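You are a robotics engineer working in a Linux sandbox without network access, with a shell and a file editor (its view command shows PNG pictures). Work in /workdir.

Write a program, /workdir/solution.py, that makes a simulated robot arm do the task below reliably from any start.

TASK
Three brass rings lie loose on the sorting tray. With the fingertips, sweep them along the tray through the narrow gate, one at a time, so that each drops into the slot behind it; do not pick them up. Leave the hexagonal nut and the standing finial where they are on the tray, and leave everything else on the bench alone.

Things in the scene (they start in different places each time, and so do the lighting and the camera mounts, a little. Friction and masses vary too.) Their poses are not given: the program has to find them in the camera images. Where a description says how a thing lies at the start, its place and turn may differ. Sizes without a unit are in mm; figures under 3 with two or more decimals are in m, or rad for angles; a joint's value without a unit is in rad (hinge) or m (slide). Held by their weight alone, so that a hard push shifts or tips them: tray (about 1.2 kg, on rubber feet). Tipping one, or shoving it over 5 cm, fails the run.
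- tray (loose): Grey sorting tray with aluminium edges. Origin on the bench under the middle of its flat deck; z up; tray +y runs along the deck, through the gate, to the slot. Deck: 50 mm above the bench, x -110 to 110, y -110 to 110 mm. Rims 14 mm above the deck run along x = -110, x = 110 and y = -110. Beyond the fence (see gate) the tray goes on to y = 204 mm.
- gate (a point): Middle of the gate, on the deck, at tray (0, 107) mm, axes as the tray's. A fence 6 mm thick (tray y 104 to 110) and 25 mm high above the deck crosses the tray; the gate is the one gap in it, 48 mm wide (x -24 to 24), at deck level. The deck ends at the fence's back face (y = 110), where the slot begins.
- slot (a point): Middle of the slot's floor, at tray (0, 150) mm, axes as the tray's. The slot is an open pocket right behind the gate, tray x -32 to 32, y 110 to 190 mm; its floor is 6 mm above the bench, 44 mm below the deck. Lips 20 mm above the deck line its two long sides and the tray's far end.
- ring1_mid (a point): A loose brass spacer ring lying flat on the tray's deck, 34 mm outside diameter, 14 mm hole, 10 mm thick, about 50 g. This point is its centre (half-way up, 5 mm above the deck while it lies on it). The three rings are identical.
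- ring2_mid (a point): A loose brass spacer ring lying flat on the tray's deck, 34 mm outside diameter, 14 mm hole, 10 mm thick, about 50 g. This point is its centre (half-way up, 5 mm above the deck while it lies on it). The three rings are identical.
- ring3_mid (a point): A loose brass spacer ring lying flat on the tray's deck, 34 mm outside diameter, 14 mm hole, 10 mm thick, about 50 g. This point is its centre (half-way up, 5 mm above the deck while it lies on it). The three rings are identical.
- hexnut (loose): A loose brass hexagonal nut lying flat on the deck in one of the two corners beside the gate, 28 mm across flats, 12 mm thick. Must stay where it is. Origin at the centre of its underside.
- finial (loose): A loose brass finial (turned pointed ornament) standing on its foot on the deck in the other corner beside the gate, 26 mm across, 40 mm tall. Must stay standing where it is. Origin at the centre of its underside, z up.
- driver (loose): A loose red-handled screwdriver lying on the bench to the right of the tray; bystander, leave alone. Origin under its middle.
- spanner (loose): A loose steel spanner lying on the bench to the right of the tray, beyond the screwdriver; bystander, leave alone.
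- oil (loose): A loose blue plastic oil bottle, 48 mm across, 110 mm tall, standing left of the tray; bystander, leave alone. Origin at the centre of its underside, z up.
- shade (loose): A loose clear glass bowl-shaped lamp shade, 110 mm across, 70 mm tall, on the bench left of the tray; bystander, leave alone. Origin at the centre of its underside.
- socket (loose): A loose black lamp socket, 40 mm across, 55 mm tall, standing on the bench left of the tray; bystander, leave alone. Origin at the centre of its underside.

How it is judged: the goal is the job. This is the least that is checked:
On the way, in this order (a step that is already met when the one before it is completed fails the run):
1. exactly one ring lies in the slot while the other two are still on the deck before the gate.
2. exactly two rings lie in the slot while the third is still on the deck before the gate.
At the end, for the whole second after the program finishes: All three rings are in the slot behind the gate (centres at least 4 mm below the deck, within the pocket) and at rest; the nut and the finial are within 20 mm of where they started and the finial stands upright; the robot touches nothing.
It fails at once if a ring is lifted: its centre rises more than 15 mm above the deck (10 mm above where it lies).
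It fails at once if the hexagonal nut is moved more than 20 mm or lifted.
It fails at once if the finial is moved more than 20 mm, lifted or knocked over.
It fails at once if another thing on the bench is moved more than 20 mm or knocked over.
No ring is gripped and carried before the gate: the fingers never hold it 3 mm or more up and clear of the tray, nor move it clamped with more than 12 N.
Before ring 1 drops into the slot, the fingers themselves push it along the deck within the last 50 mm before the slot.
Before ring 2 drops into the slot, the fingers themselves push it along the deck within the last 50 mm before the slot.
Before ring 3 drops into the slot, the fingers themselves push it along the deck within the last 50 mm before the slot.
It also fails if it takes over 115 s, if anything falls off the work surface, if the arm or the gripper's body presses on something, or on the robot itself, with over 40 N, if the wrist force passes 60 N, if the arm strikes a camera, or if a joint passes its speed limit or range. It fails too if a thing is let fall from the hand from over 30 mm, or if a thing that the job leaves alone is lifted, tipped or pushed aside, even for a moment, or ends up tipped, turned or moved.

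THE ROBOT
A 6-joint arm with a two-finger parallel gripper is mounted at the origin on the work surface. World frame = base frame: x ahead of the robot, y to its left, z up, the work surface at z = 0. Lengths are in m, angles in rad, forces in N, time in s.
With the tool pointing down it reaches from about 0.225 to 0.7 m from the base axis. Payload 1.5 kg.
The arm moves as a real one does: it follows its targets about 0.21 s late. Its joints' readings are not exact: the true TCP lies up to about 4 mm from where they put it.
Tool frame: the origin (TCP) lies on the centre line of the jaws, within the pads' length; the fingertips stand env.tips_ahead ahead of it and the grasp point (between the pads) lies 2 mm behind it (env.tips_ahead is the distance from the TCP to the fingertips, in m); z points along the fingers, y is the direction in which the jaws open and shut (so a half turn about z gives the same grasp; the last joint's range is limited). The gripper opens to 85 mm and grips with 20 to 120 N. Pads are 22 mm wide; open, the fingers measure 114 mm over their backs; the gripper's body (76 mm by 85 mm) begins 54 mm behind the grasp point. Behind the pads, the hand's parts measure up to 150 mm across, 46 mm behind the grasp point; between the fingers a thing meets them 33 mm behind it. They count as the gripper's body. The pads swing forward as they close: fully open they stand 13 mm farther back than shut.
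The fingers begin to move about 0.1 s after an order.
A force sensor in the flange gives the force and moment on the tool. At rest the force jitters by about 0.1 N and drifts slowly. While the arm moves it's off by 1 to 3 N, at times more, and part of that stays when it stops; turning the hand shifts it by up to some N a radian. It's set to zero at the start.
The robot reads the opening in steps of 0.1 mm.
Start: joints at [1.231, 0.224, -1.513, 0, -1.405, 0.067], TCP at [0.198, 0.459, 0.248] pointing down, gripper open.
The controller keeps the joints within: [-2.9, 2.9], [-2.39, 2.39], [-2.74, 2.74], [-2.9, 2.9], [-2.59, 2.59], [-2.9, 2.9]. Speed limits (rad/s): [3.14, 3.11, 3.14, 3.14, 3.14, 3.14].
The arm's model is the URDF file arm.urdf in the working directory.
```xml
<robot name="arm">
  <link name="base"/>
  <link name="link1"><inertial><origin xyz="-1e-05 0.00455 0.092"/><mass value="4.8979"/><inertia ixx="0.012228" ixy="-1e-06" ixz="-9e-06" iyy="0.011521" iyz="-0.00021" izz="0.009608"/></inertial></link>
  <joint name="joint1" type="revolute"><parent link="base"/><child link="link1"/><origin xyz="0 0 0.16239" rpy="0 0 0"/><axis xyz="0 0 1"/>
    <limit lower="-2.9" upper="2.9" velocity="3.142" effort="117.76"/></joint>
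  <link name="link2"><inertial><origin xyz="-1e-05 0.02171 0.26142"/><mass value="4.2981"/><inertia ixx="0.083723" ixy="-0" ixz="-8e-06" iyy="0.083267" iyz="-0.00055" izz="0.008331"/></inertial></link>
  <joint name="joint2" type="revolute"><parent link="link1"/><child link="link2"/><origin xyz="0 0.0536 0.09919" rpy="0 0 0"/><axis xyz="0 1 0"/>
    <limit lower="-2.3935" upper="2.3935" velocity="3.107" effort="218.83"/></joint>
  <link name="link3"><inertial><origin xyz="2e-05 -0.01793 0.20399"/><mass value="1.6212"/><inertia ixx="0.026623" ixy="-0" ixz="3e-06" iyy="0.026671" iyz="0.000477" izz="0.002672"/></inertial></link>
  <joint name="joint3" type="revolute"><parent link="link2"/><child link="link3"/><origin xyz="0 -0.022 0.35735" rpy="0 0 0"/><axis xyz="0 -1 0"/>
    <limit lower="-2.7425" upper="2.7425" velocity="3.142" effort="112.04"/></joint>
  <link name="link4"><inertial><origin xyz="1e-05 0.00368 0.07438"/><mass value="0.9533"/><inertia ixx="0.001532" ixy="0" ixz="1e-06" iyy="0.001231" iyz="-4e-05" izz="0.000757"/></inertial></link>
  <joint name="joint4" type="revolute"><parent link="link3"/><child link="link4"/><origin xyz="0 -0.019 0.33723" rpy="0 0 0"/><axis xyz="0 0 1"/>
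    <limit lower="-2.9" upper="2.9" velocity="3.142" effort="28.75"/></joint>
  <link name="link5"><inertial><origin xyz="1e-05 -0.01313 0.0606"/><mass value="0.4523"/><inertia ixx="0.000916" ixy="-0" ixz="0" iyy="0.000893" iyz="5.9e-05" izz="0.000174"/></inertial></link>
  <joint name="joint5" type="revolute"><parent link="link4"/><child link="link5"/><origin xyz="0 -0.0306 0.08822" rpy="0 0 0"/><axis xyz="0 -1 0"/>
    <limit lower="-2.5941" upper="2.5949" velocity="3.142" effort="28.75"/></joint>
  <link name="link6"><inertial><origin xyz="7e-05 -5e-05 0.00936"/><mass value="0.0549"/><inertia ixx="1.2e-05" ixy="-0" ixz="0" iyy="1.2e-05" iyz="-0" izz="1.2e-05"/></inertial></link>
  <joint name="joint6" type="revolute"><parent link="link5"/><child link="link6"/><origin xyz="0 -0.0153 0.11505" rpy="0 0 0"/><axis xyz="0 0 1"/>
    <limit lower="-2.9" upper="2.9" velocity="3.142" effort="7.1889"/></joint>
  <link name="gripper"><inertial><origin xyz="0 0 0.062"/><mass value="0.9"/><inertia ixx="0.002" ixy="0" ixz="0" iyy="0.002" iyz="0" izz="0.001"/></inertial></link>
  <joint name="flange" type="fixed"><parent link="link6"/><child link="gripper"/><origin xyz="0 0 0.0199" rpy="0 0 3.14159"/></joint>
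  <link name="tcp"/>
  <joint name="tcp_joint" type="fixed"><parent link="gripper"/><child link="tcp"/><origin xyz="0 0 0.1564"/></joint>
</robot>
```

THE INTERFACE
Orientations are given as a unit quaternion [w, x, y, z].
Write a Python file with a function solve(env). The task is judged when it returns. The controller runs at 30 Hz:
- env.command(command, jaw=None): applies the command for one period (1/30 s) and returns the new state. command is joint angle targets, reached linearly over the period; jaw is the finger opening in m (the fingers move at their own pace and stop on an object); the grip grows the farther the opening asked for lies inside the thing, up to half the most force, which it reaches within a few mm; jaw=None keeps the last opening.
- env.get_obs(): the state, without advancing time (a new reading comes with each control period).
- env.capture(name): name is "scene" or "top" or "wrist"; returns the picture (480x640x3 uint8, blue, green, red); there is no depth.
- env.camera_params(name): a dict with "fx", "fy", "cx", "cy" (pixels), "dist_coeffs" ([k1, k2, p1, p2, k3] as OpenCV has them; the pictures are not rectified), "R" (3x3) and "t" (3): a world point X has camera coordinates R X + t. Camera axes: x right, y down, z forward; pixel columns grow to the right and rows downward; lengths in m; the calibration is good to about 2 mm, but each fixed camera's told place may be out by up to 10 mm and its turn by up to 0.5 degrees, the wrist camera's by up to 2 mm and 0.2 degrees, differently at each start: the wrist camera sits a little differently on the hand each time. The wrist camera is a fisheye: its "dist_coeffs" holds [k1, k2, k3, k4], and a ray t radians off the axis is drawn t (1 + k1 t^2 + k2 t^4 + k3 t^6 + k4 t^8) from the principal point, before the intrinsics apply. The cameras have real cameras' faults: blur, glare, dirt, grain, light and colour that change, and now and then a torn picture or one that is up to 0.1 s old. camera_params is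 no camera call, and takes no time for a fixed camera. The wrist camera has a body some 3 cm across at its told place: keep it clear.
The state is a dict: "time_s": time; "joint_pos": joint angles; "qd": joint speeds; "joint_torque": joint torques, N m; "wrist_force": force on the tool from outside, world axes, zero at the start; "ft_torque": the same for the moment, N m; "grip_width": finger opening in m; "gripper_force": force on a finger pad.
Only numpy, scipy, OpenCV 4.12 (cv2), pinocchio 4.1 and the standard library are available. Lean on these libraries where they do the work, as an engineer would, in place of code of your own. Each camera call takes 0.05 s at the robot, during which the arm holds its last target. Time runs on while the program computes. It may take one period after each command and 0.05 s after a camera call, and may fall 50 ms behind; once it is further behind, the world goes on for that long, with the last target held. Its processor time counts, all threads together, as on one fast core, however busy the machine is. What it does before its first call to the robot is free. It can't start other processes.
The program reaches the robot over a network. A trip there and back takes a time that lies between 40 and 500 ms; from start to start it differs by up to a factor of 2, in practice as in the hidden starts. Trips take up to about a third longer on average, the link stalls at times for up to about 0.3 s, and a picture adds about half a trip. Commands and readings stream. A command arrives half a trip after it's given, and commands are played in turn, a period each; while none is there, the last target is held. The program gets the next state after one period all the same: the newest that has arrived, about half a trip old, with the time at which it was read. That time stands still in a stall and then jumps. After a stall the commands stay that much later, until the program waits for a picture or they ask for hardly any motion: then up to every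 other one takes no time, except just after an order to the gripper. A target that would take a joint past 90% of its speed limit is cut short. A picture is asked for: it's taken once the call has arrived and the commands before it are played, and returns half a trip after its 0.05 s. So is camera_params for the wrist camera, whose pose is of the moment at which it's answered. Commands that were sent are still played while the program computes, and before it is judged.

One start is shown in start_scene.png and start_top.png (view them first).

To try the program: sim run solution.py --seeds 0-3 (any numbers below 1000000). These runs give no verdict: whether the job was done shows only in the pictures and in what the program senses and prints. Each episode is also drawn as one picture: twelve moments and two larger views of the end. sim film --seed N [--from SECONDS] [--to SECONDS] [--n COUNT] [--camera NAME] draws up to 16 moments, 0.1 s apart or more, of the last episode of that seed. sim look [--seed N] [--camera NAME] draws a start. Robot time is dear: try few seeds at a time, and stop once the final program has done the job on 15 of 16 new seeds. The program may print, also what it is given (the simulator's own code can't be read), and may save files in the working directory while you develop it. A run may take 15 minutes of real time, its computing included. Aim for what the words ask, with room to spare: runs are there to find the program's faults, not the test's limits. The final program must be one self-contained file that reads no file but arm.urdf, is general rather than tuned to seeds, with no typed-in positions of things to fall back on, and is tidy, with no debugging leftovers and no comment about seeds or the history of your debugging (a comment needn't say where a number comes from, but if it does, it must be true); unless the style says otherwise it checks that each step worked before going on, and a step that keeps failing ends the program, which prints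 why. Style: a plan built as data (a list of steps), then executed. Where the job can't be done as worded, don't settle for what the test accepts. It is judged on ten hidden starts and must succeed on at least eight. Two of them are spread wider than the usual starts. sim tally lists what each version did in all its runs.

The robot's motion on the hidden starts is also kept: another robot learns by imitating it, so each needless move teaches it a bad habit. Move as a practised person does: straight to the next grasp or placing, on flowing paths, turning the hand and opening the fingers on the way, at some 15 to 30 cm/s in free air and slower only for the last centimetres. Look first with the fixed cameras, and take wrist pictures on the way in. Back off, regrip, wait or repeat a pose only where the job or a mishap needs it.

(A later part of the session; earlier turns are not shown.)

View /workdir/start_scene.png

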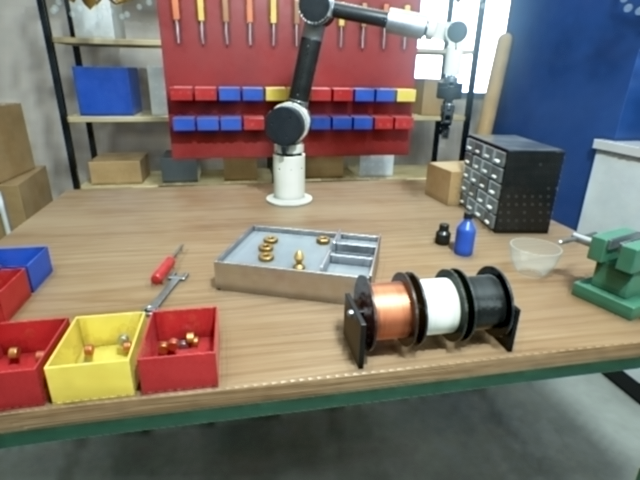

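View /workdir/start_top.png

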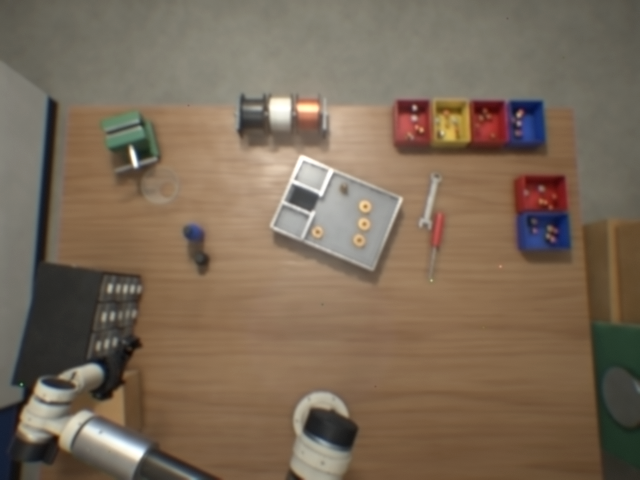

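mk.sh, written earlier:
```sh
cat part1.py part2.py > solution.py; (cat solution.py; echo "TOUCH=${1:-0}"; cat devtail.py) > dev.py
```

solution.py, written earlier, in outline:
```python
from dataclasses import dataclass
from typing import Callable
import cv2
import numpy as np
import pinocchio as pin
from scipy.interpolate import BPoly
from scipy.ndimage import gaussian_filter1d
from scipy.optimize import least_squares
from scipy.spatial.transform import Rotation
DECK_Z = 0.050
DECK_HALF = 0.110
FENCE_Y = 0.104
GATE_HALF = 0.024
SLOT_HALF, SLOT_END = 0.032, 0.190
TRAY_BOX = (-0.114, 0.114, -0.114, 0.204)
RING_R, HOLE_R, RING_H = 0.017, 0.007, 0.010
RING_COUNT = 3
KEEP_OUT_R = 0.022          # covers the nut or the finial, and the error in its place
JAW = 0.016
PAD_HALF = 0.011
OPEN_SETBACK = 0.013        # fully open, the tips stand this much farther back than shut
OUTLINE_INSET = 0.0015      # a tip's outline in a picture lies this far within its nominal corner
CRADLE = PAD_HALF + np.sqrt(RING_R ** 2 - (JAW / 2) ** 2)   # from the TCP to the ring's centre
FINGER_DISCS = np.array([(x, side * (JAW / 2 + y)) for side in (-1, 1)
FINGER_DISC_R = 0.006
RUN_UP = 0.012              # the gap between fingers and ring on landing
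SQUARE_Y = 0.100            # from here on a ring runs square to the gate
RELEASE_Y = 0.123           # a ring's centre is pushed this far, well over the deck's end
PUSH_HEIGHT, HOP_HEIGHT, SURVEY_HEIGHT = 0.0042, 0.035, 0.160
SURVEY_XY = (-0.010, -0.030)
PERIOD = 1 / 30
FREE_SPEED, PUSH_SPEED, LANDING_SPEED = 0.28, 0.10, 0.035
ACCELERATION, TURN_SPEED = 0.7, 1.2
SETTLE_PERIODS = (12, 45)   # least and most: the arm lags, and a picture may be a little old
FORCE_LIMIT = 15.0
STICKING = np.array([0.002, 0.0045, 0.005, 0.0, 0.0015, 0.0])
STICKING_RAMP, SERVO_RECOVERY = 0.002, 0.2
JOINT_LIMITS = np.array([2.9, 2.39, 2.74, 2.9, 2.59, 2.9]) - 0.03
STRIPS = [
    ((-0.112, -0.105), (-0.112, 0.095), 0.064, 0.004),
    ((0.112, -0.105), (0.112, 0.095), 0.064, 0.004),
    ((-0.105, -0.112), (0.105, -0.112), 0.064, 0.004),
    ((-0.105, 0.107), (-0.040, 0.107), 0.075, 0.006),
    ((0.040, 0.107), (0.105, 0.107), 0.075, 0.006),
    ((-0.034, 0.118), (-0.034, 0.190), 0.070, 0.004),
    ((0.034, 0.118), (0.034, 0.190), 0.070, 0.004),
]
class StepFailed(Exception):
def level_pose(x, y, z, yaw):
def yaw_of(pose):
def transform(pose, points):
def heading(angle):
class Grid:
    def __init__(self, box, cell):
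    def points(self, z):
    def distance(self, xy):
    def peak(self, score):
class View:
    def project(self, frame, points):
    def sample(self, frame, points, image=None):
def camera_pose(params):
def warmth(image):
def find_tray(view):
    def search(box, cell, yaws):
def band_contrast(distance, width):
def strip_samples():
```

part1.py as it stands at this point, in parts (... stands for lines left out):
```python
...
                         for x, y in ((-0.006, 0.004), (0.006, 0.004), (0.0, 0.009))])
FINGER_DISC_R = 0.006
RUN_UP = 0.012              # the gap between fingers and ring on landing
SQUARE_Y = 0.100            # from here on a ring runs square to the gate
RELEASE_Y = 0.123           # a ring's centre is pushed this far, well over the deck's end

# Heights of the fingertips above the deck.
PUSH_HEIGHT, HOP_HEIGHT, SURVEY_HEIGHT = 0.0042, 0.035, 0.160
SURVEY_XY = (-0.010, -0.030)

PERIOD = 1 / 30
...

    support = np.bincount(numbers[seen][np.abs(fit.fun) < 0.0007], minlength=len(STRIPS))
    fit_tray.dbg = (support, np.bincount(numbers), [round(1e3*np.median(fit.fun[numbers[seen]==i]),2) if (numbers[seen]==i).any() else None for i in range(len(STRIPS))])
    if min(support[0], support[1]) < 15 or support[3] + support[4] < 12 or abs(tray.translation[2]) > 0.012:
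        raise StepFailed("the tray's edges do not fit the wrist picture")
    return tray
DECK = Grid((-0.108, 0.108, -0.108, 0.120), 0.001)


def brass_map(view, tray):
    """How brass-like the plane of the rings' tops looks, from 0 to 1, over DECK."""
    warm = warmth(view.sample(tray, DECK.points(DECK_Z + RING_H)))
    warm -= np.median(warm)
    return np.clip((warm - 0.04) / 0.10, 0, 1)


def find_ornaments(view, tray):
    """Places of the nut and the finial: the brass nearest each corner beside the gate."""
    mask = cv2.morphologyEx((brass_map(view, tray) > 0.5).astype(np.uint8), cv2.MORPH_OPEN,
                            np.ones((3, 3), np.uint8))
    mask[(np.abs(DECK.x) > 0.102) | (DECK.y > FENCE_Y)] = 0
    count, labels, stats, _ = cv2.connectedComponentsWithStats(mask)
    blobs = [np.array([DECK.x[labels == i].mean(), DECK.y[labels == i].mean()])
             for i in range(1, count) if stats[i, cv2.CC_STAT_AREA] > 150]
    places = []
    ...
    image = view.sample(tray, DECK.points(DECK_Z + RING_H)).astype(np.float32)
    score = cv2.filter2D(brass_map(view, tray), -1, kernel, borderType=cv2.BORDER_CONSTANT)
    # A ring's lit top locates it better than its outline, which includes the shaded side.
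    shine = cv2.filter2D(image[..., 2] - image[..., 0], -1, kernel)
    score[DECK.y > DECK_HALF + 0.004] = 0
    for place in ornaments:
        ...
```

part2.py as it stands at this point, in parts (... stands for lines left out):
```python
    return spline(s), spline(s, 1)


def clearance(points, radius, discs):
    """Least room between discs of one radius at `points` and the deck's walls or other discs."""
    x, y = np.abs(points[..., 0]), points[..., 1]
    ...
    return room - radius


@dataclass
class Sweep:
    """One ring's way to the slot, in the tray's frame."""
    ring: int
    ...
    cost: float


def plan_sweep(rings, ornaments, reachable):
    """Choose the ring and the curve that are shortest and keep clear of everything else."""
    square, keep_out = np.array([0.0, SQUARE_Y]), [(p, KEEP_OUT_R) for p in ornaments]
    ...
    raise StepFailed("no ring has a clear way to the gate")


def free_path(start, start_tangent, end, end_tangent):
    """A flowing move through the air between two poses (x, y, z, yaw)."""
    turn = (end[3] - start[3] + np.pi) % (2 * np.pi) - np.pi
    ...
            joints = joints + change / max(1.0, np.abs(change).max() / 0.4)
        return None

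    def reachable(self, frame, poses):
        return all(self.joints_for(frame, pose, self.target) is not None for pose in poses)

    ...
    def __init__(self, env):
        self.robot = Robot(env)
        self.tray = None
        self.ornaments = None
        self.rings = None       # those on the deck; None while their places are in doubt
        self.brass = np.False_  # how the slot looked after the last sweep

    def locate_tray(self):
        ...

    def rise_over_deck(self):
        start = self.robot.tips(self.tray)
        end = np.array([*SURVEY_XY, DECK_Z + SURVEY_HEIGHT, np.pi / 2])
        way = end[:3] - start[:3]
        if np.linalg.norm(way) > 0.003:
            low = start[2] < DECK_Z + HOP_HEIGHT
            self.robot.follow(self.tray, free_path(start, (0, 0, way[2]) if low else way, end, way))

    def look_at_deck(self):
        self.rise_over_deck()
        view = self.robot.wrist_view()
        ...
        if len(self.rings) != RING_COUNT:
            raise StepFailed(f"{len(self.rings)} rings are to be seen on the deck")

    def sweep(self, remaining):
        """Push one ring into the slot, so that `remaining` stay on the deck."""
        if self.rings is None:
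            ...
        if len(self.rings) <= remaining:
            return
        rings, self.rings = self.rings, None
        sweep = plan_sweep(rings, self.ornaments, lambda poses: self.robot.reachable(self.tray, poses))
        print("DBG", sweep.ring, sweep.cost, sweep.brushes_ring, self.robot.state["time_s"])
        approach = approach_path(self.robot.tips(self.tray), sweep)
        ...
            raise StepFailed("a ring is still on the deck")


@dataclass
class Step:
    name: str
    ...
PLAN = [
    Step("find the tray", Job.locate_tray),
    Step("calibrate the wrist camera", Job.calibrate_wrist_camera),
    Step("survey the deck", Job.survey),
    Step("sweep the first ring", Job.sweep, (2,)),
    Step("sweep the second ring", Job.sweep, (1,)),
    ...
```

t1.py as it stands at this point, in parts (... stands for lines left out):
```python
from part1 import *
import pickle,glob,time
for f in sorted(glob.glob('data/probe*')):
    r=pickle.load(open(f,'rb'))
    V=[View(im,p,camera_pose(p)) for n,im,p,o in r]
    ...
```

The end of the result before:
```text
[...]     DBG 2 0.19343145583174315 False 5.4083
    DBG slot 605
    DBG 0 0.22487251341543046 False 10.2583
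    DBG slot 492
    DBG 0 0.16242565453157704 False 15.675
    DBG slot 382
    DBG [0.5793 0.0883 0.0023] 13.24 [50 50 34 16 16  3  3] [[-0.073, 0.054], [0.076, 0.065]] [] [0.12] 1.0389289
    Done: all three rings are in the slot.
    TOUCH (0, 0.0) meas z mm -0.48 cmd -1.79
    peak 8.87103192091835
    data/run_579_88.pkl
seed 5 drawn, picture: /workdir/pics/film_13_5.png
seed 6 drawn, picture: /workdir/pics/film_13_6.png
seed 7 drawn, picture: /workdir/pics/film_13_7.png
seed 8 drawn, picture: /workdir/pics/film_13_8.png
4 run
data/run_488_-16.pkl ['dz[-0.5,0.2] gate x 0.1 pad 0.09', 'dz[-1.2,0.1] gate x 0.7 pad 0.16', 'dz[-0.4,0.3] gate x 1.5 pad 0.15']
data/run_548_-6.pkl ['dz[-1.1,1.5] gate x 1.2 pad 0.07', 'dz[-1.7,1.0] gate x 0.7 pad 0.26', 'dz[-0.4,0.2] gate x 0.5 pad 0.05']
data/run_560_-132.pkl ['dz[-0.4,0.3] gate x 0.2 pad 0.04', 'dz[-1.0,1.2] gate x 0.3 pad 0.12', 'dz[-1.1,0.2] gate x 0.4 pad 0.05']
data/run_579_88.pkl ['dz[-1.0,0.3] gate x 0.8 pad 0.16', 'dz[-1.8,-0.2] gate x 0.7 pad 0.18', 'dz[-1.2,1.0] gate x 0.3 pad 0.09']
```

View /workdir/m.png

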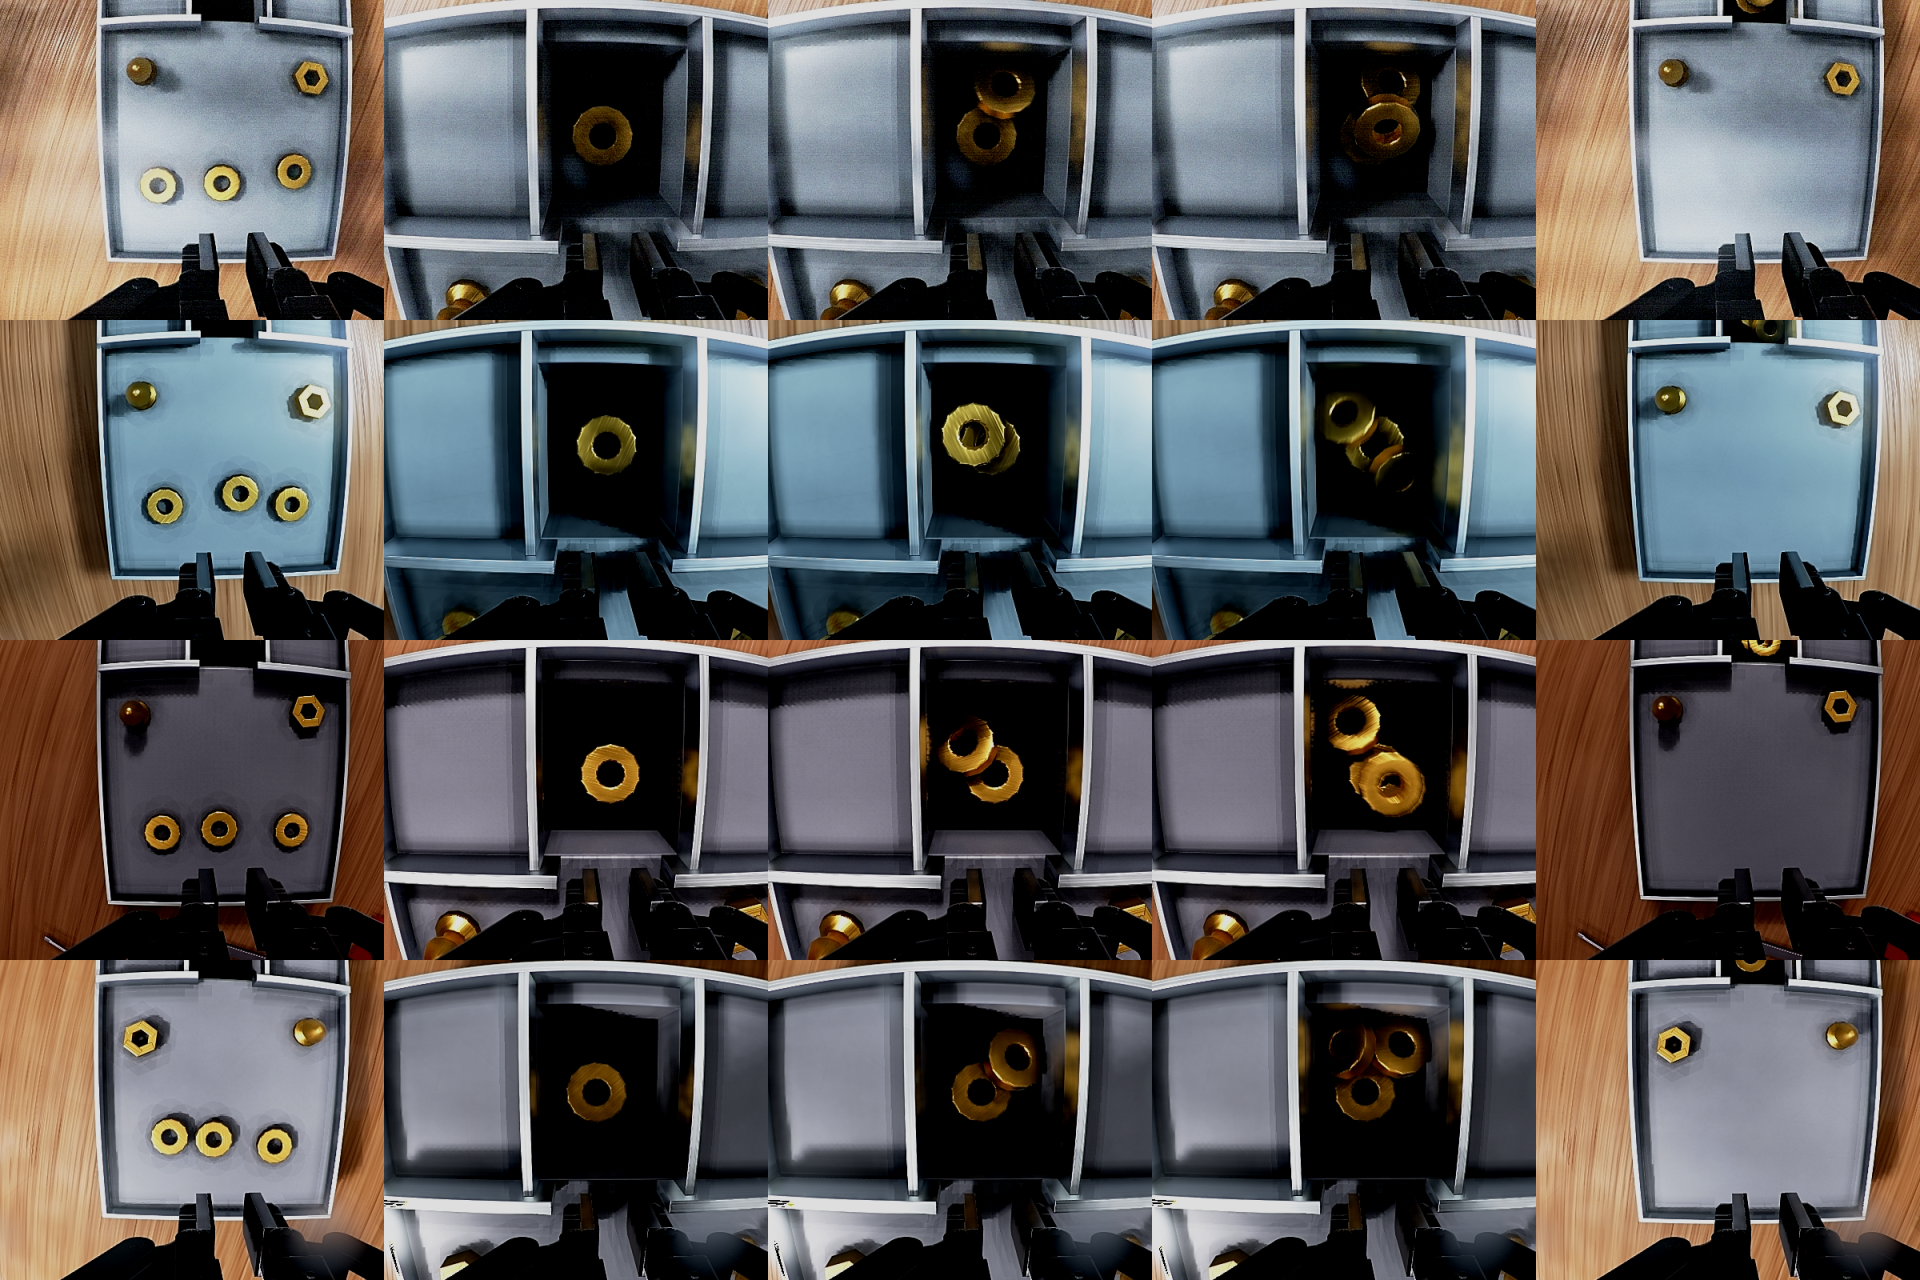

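```bash
cd /workdir; python3 - <<'E'
s=open('part1.py').read()
s=s.replace("0.0042, 0.035, 0.160","0.0042, 0.035, 0.175")
s=s.replace("SURVEY_XY = (-0.010, -0.030)","# Where the hand looks at the deck from; it goes on to the next place if a look fails.\nVIEWPOINTS = ((-0.010, -0.030), (0.035, -0.010), (-0.050, -0.050))")
s=s.replace("SQUARE_Y =","SLANT_LIMIT = np.radians(22)    # a ring stays cradled while pushed this far off the hand's x axis\nSQUARE_Y =")
s=s.replace("support[3] + support[4] < 12 or","support[2:5].sum() < 22 or")
a=s.index('def brass_map'); b=s.index('def find_ornaments')
s=s[:a]+'''def brass_map(view, tray):
    """How brass-like the plane of the rings' tops looks, from 0 to 1, over DECK.

    Brass is warmer than the deck or, where glare bleaches it, much brighter.
    """
    image = view.sample(tray, DECK.points(DECK_Z + RING_H))
    warm = warmth(image)
    red = np.ascontiguousarray(image[..., 2])
    glare = np.minimum(red - 200.0, red - 20.0 - cv2.medianBlur(red, 61)) / 25
    glare[DECK.y > FENCE_Y] = 0
    return np.clip(np.maximum((warm - np.median(warm) - 0.04) / 0.10, glare), 0, 1).astype(np.float32)


'''+s[b:]
s=s.replace("shine = cv2.filter2D(image[..., 2] - image[..., 0], -1, kernel)","shine = cv2.filter2D(image[..., 2] - 0.7 * image[..., 0], -1, kernel)")
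open('part1.py','w').write(s)

s=open('part2.py').read()
a=s.index('def plan_sweep'); b=s.index('def free_path')
s=s[:a]+'''def shape_sweep(rings, index, ornaments, turn, run_up, yaw_range):
    """The sweep that sets off `turn` away from the straight line to the gate; None if blocked."""
    ring = rings[index]
    others = [(r, RING_R) for i, r in enumerate(rings) if i != index]
    keep_out = [(place, KEEP_OUT_R) for place in ornaments]
    square = np.array([0.0, max(SQUARE_Y, min(ring[1] + 0.020, RELEASE_Y - 0.002))])
    span = np.linalg.norm(square - ring)
    ahead = heading(np.arctan2(*(square - ring)[::-1]) + turn)
    track, tangents = curve([ring, span * ahead], [square, (0, span), (0, 0)])
    track = np.vstack([ring - run_up * ahead, track, (0, RELEASE_Y)])
    course = np.pad(np.unwrap(np.arctan2(tangents[:, 1], tangents[:, 0])), 1, mode="edge")
    yaw = np.clip(course, *yaw_range(track - CRADLE * heading(course)))
    slant = np.abs(yaw - course).max()
    tips = track - CRADLE * heading(yaw)
    fingers = (tips[:, None] + FINGER_DISCS[:, :1] * heading(yaw)[:, None]
               + FINGER_DISCS[:, 1:] * heading(yaw + np.pi / 2)[:, None])

    fixed = min(wall_room(track[1:], RING_R) + 0.002, wall_room(fingers, FINGER_DISC_R))
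    landing = disc_room(fingers[0], FINGER_DISC_R, others)
    spared = min(disc_room(track[1:], RING_R, keep_out), disc_room(fingers, FINGER_DISC_R, keep_out))
    if min(fixed, landing, spared) < 0.002 or slant > SLANT_LIMIT:
        return None
    loose = min(disc_room(track[1:], RING_R, others), disc_room(fingers, FINGER_DISC_R, others))
    tightness = sum(max(wanted - room, 0) for wanted, room in
                    ((0.004, fixed), (0.005, landing), (0.008, spared), (0.005, loose)))
    cost = span + 0.03 * np.abs(np.diff(course)).sum() + 0.2 * slant + 20 * tightness
    speed = np.where(np.arange(len(yaw)) < 2, LANDING_SPEED, PUSH_SPEED)
    path = np.column_stack([tips, np.full_like(yaw, DECK_Z + PUSH_HEIGHT), yaw, speed])
    return Sweep(index, path, loose < 0.002, cost)


def plan_sweep(rings, ornaments, robot, tray):
    """Choose the ring and the curve that are shortest and keep clear of everything else."""
    yaw_range = robot.yaw_range(tray)
    for run_up in (RUN_UP, RUN_UP / 3):
        sweeps = [shape_sweep(rings, index, ornaments, turn, run_up, yaw_range)
                  for index in range(len(rings))
                  for turn in np.radians([0, 8, -8, 16, -16, 25, -25, 35, -35, 50, -50])]
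        for sweep in sorted(filter(None, sweeps), key=lambda s: s.cost):
            if robot.reachable(tray, sweep.path[::9]):
                return sweep
    raise StepFailed("no ring has a clear way to the gate")


'''+s[b:]
a=s.index('def clearance'); b=s.index('@dataclass\nclass Sweep')
s=s[:a]+'''def wall_room(points, radius):
    """Least room between discs of one radius at `points` and the rims or the fence."""
    x, y = np.abs(points[..., 0]), points[..., 1]
    fence = np.hypot(np.maximum(GATE_HALF - x, 0), np.maximum(FENCE_Y - y, 0))
    return min(DECK_HALF - x.max(), DECK_HALF + y.min(), fence.min()) - radius


def disc_room(points, radius, discs):
    """Least room between discs of one radius at `points` and other discs (centre, radius)."""
    return min((np.linalg.norm(points - centre, axis=-1).min() - size - radius
                for centre, size in discs), default=np.inf)


'''+s[b:]
s=s.replace('''    def reachable(''','''    def yaw_range(self, frame):
        """A function giving the least and most hand yaw that the last joint allows at points (x, y)."""
        def bearing(xy):
            x, y = (xy @ frame.rotation[:2, :2].T + frame.translation[:2]).T
            return np.arctan2(y, x)

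        now = self.tips(frame)
        middle = now[3] + self.target[5] - bearing(now[:2])
        half = JOINT_LIMITS[5] - 0.05
        return lambda xy: (middle + bearing(xy) - half, middle + bearing(xy) + half)

    def reachable(''')
s=s.replace("plan_sweep(rings, self.ornaments, lambda poses: self.robot.reachable(self.tray, poses))","plan_sweep(rings, self.ornaments, self.robot, self.tray)")
s=s.replace("[*SURVEY_XY, DECK_Z","[*VIEWPOINTS[self.failed_looks % len(VIEWPOINTS)], DECK_Z")
s=s.replace("        self.ornaments = None\n","        self.ornaments = None\n        self.failed_looks = 0\n")
a=s.index('    def look_at_deck'); b=s.index('    def sweep(')
s=s[:a]+'''    def look_at_deck(self, expected=None):
        """Measure the tray and its contents; `expected` is the number of rings, if known."""
        self.rise_over_deck()
        view = self.robot.wrist_view()
        try:
            self.tray = fit_tray(view, self.tray)
            ornaments = self.ornaments or find_ornaments(view, self.tray)
            rings = find_rings(view, self.tray, ornaments)
            if expected is not None and len(rings) != expected:
                raise StepFailed(f"{len(rings)} rings are to be seen on the deck")
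        except StepFailed:
            self.failed_looks += 1
            raise
        self.ornaments, self.rings = ornaments, rings
        print("DBG", self.tray.translation.round(4), round(np.degrees(yaw_of(self.tray)), 2), fit_tray.dbg[0], np.round(self.ornaments, 3).tolist(), np.round(self.rings, 3).tolist(), find_rings.dbg, find_tray.dbg)

'''+s[b:]
s=s.replace("Job.survey)","Job.look_at_deck, (RING_COUNT,))")
open('part2.py','w').write(s)
E
sh mk.sh 0
cat > t5.py <<'E'
from solution import *
import pickle,glob,time,collections
p=pickle.load(open(sorted(glob.glob('data/probe*'))[0],'rb'))[3][2]
class Env:
    tips_ahead=.017
    def __init__(s): s.c=[]
    def get_obs(s): return dict(joint_pos=s.c[-1] if s.c else np.array([1.231,.224,-1.513,0,-1.405,.067]),wrist_force=np.zeros(3))
    def camera_params(s,n): return p
    def command(s,q,jaw): s.c.append(q); return s.get_obs()
rng=np.random.default_rng(0); C=collections.Counter(); vm=0; tp=0
for k in range(150):
    e=Env(); j=Job(e); r=j.robot; yaw=rng.uniform(-.7,.7); tray=j.tray=level_pose(rng.uniform(.42,.66),rng.uniform(-.2,.17),0,yaw)
    while 1:
        rings=[np.array([x+rng.uniform(-.02,.02),rng.uniform(-.06,0)]) for x in (-.056,0,.056)]
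        if min(np.linalg.norm(rings[a]-rings[a+1]) for a in (0,1))>.036: break
    orn=[np.array([s*rng.uniform(.066,.088),rng.uniform(.045,.078)]) for s in (-1,1)]
    try:
        j.rise_over_deck()
        while rings:
            t=time.process_time(); s=plan_sweep(rings,orn,r,tray); tp=max(tp,time.process_time()-t); C['brush']+=s.brushes_ring
            r.follow(tray,np.vstack([approach_path(r.tips(tray),s),s.path[1:]])); rings.pop(s.ring)
        j.rise_over_deck(); C['ok']+=1; vm=max(vm,np.abs(np.diff(e.c,axis=0)).max()*30)
    except StepFailed as x: print(x,tray.translation.round(2),round(np.degrees(yaw)),np.round(rings,3).tolist(),np.round(orn,3).tolist())
print(C,vm,tp)
E
python3 t5.py
cat > t6.py <<'E'
from solution import *
import pickle,glob
for f in sorted(glob.glob('data/run*')+glob.glob('old/run*')):
    r,log,T=pickle.load(open(f,'rb')); n,im,p,P,G=[x for x in r if x[0]=='wrist'][1 if f[0]=='d' else 0]
    out=[]
    for gain in (1,.4,1.5):
        v=View(np.clip(im*float(gain),0,255).astype(np.uint8),p,pin.SE3(P))
        try:
            t=fit_tray(v,pin.SE3(G)*level_pose(.008,-.008,0,.02)); o=find_ornaments(v,t); R=find_rings(v,t,o)
            out.append((round(t.translation[2]*1e3,1),find_rings.dbg,sorted((np.array(R)*1e3).round().astype(int).tolist())))
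        except StepFailed as e: out.append(str(e))
    print(f); [print('  ',o) for o in out]
E
python3 t6.py
```

```bash
cd /workdir; mkdir -p tp; for s in $(seq 10 57); do f=$(sim look --seed $s --camera top | sed 's/picture: //'); mv $f tp/$s.png; done
cat > t7.py <<'E'
from solution import *
import pickle,glob
p=pickle.load(open(sorted(glob.glob('data/probe*'))[0],'rb'))[0][2]; I=[];A=[]
for s in range(10,58):
    im=cv2.imread(f'tp/{s}.png'); v=View(im,p,camera_pose(p)); t=find_tray(v); A.append([*t.translation[:2],np.degrees(yaw_of(t)),find_tray.dbg])
    im=im.copy()
    for P in ([[-.114,-.114],[.114,-.114],[.114,.204],[-.114,.204]],[[-.032,.11],[.032,.11],[.032,.19],[-.032,.19]]):
        for u in v.project(t,np.c_[P,[.06]*4]): cv2.circle(im,tuple(int(round(a)) for a in u),2,(0,0,255),-1)
    I.append(im[120:320,190:430])
A=np.array(A); print(A.min(0),A.max(0)); cv2.imwrite('m.png',np.vstack([np.hstack(I[i:i+8]) for i in range(0,48,8)]))
E
python3 t7.py
```

View /workdir/m.png

```text
no ring has a clear way to the gate [ 0.6  -0.14  0.  ] -37 [[0.076, -0.001]] [[-0.081, 0.066], [0.081, 0.058]]
no ring has a clear way to the gate [0.47 0.03 0.  ] 31 [[-0.073, -0.01]] [[-0.073, 0.05], [0.076, 0.071]]
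no ring has a clear way to the gate [0.43 0.07 0.  ] 9 [[-0.075, -0.015]] [[-0.067, 0.056], [0.075, 0.077]]
no ring has a clear way to the gate [ 0.61 -0.1   0.  ] -25 [[0.075, -0.011]] [[-0.069, 0.073], [0.072, 0.053]]
no ring has a clear way to the gate [ 0.56 -0.12  0.  ] -14 [[0.071, -0.006]] [[-0.083, 0.074], [0.073, 0.047]]
Counter({'ok': 145, 'brush': np.int64(28)}) 1.6197532509887713 0.05314707899999993
data/run_488_-16.pkl
   (np.float64(1.8), [0.79, 0.75, 0.68, 0.12], [[-62, -39], [-5, -36], [62, -25]])
   (np.float64(1.8), [0.8, 0.77, 0.61, 0.13], [[-62, -39], [-5, -36], [62, -25]])
   (np.float64(1.9), [0.76, 0.67, 0.28], [[-4, -36], [62, -25]])
data/run_548_-6.pkl
   (np.float64(1.7), [0.83, 0.8, 0.7, 0.17], [[-59, -42], [9, -32], [58, -42]])
   (np.float64(1.7), [0.83, 0.8, 0.7, 0.14], [[-59, -42], [9, -32], [58, -42]])
   (np.float64(1.8), [0.86, 0.82, 0.74, 0.22], [[-59, -42], [9, -32], [58, -42]])
data/run_560_-132.pkl
   (np.float64(1.7), [0.79, 0.79, 0.77, 0.12], [[-58, -41], [-6, -38], [63, -39]])
   (np.float64(1.7), [0.85, 0.84, 0.83, 0.12], [[-58, -41], [-6, -38], [63, -39]])
   (np.float64(1.7), [0.78, 0.77, 0.76, 0.13], [[-58, -41], [-6, -38], [63, -39]])
data/run_579_88.pkl
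   (np.float64(2.0), [0.77, 0.7, 0.68, 0.12], [[-48, -34], [-8, -36], [48, -41]])
   (np.float64(2.0), [0.8, 0.74, 0.74, 0.12], [[-48, -34], [-8, -36], [48, -41]])
   (np.float64(2.1), [0.79, 0.77, 0.7, 0.66, 0.29], [[-74, 54], [-48, -34], [-8, -36], [48, -41]])
old/run_490_-15.pkl
   (np.float64(3.8), [0.78, 0.78, 0.75, 0.12], [[-62, -39], [-5, -36], [62, -25]])
   (np.float64(3.8), [0.8, 0.77, 0.73, 0.12], [[-62, -39], [-5, -36], [62, -25]])
   (np.float64(3.8), [0.75, 0.74, 0.27], [[-5, -36], [62, -25]])
old/run_553_19.pkl
   (np.float64(3.0), [0.82, 0.79, 0.78, 0.12], [[-64, -29], [-2, -39], [52, -35]])
   (np.float64(3.0), [0.85, 0.82, 0.82, 0.12], [[-64, -29], [-2, -39], [52, -35]])
   (np.float64(3.0), [0.81, 0.78, 0.77, 0.16], [[-64, -29], [-2, -39], [52, -35]])
old/run_561_-131.pkl
   (np.float64(1.3), [0.8, 0.79, 0.77, 0.12], [[-58, -41], [-6, -38], [63, -39]])
   (np.float64(1.3), [0.85, 0.84, 0.83, 0.12], [[-58, -41], [-6, -38], [63, -39]])
   (np.float64(1.2), [0.79, 0.77, 0.75, 0.12], [[-58, -41], [-6, -38], [63, -39]])
old/run_635_-127.pkl
   (np.float64(0.6), [0.75, 0.71, 0.69, 0.12], [[-49, -38], [9, -38], [63, -34]])
   (np.float64(0.6), [0.79, 0.76, 0.74, 0.12], [[-49, -38], [9, -38], [63, -34]])
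   (np.float64(0.6), [0.73, 0.69, 0.68, 0.2], [[-49, -38], [9, -38], [63, -34]])
```

```text
[  0.43385603  -0.18725349 -22.           0.61463517] [ 0.64614397  0.14348336 26.          1.14851606]
```

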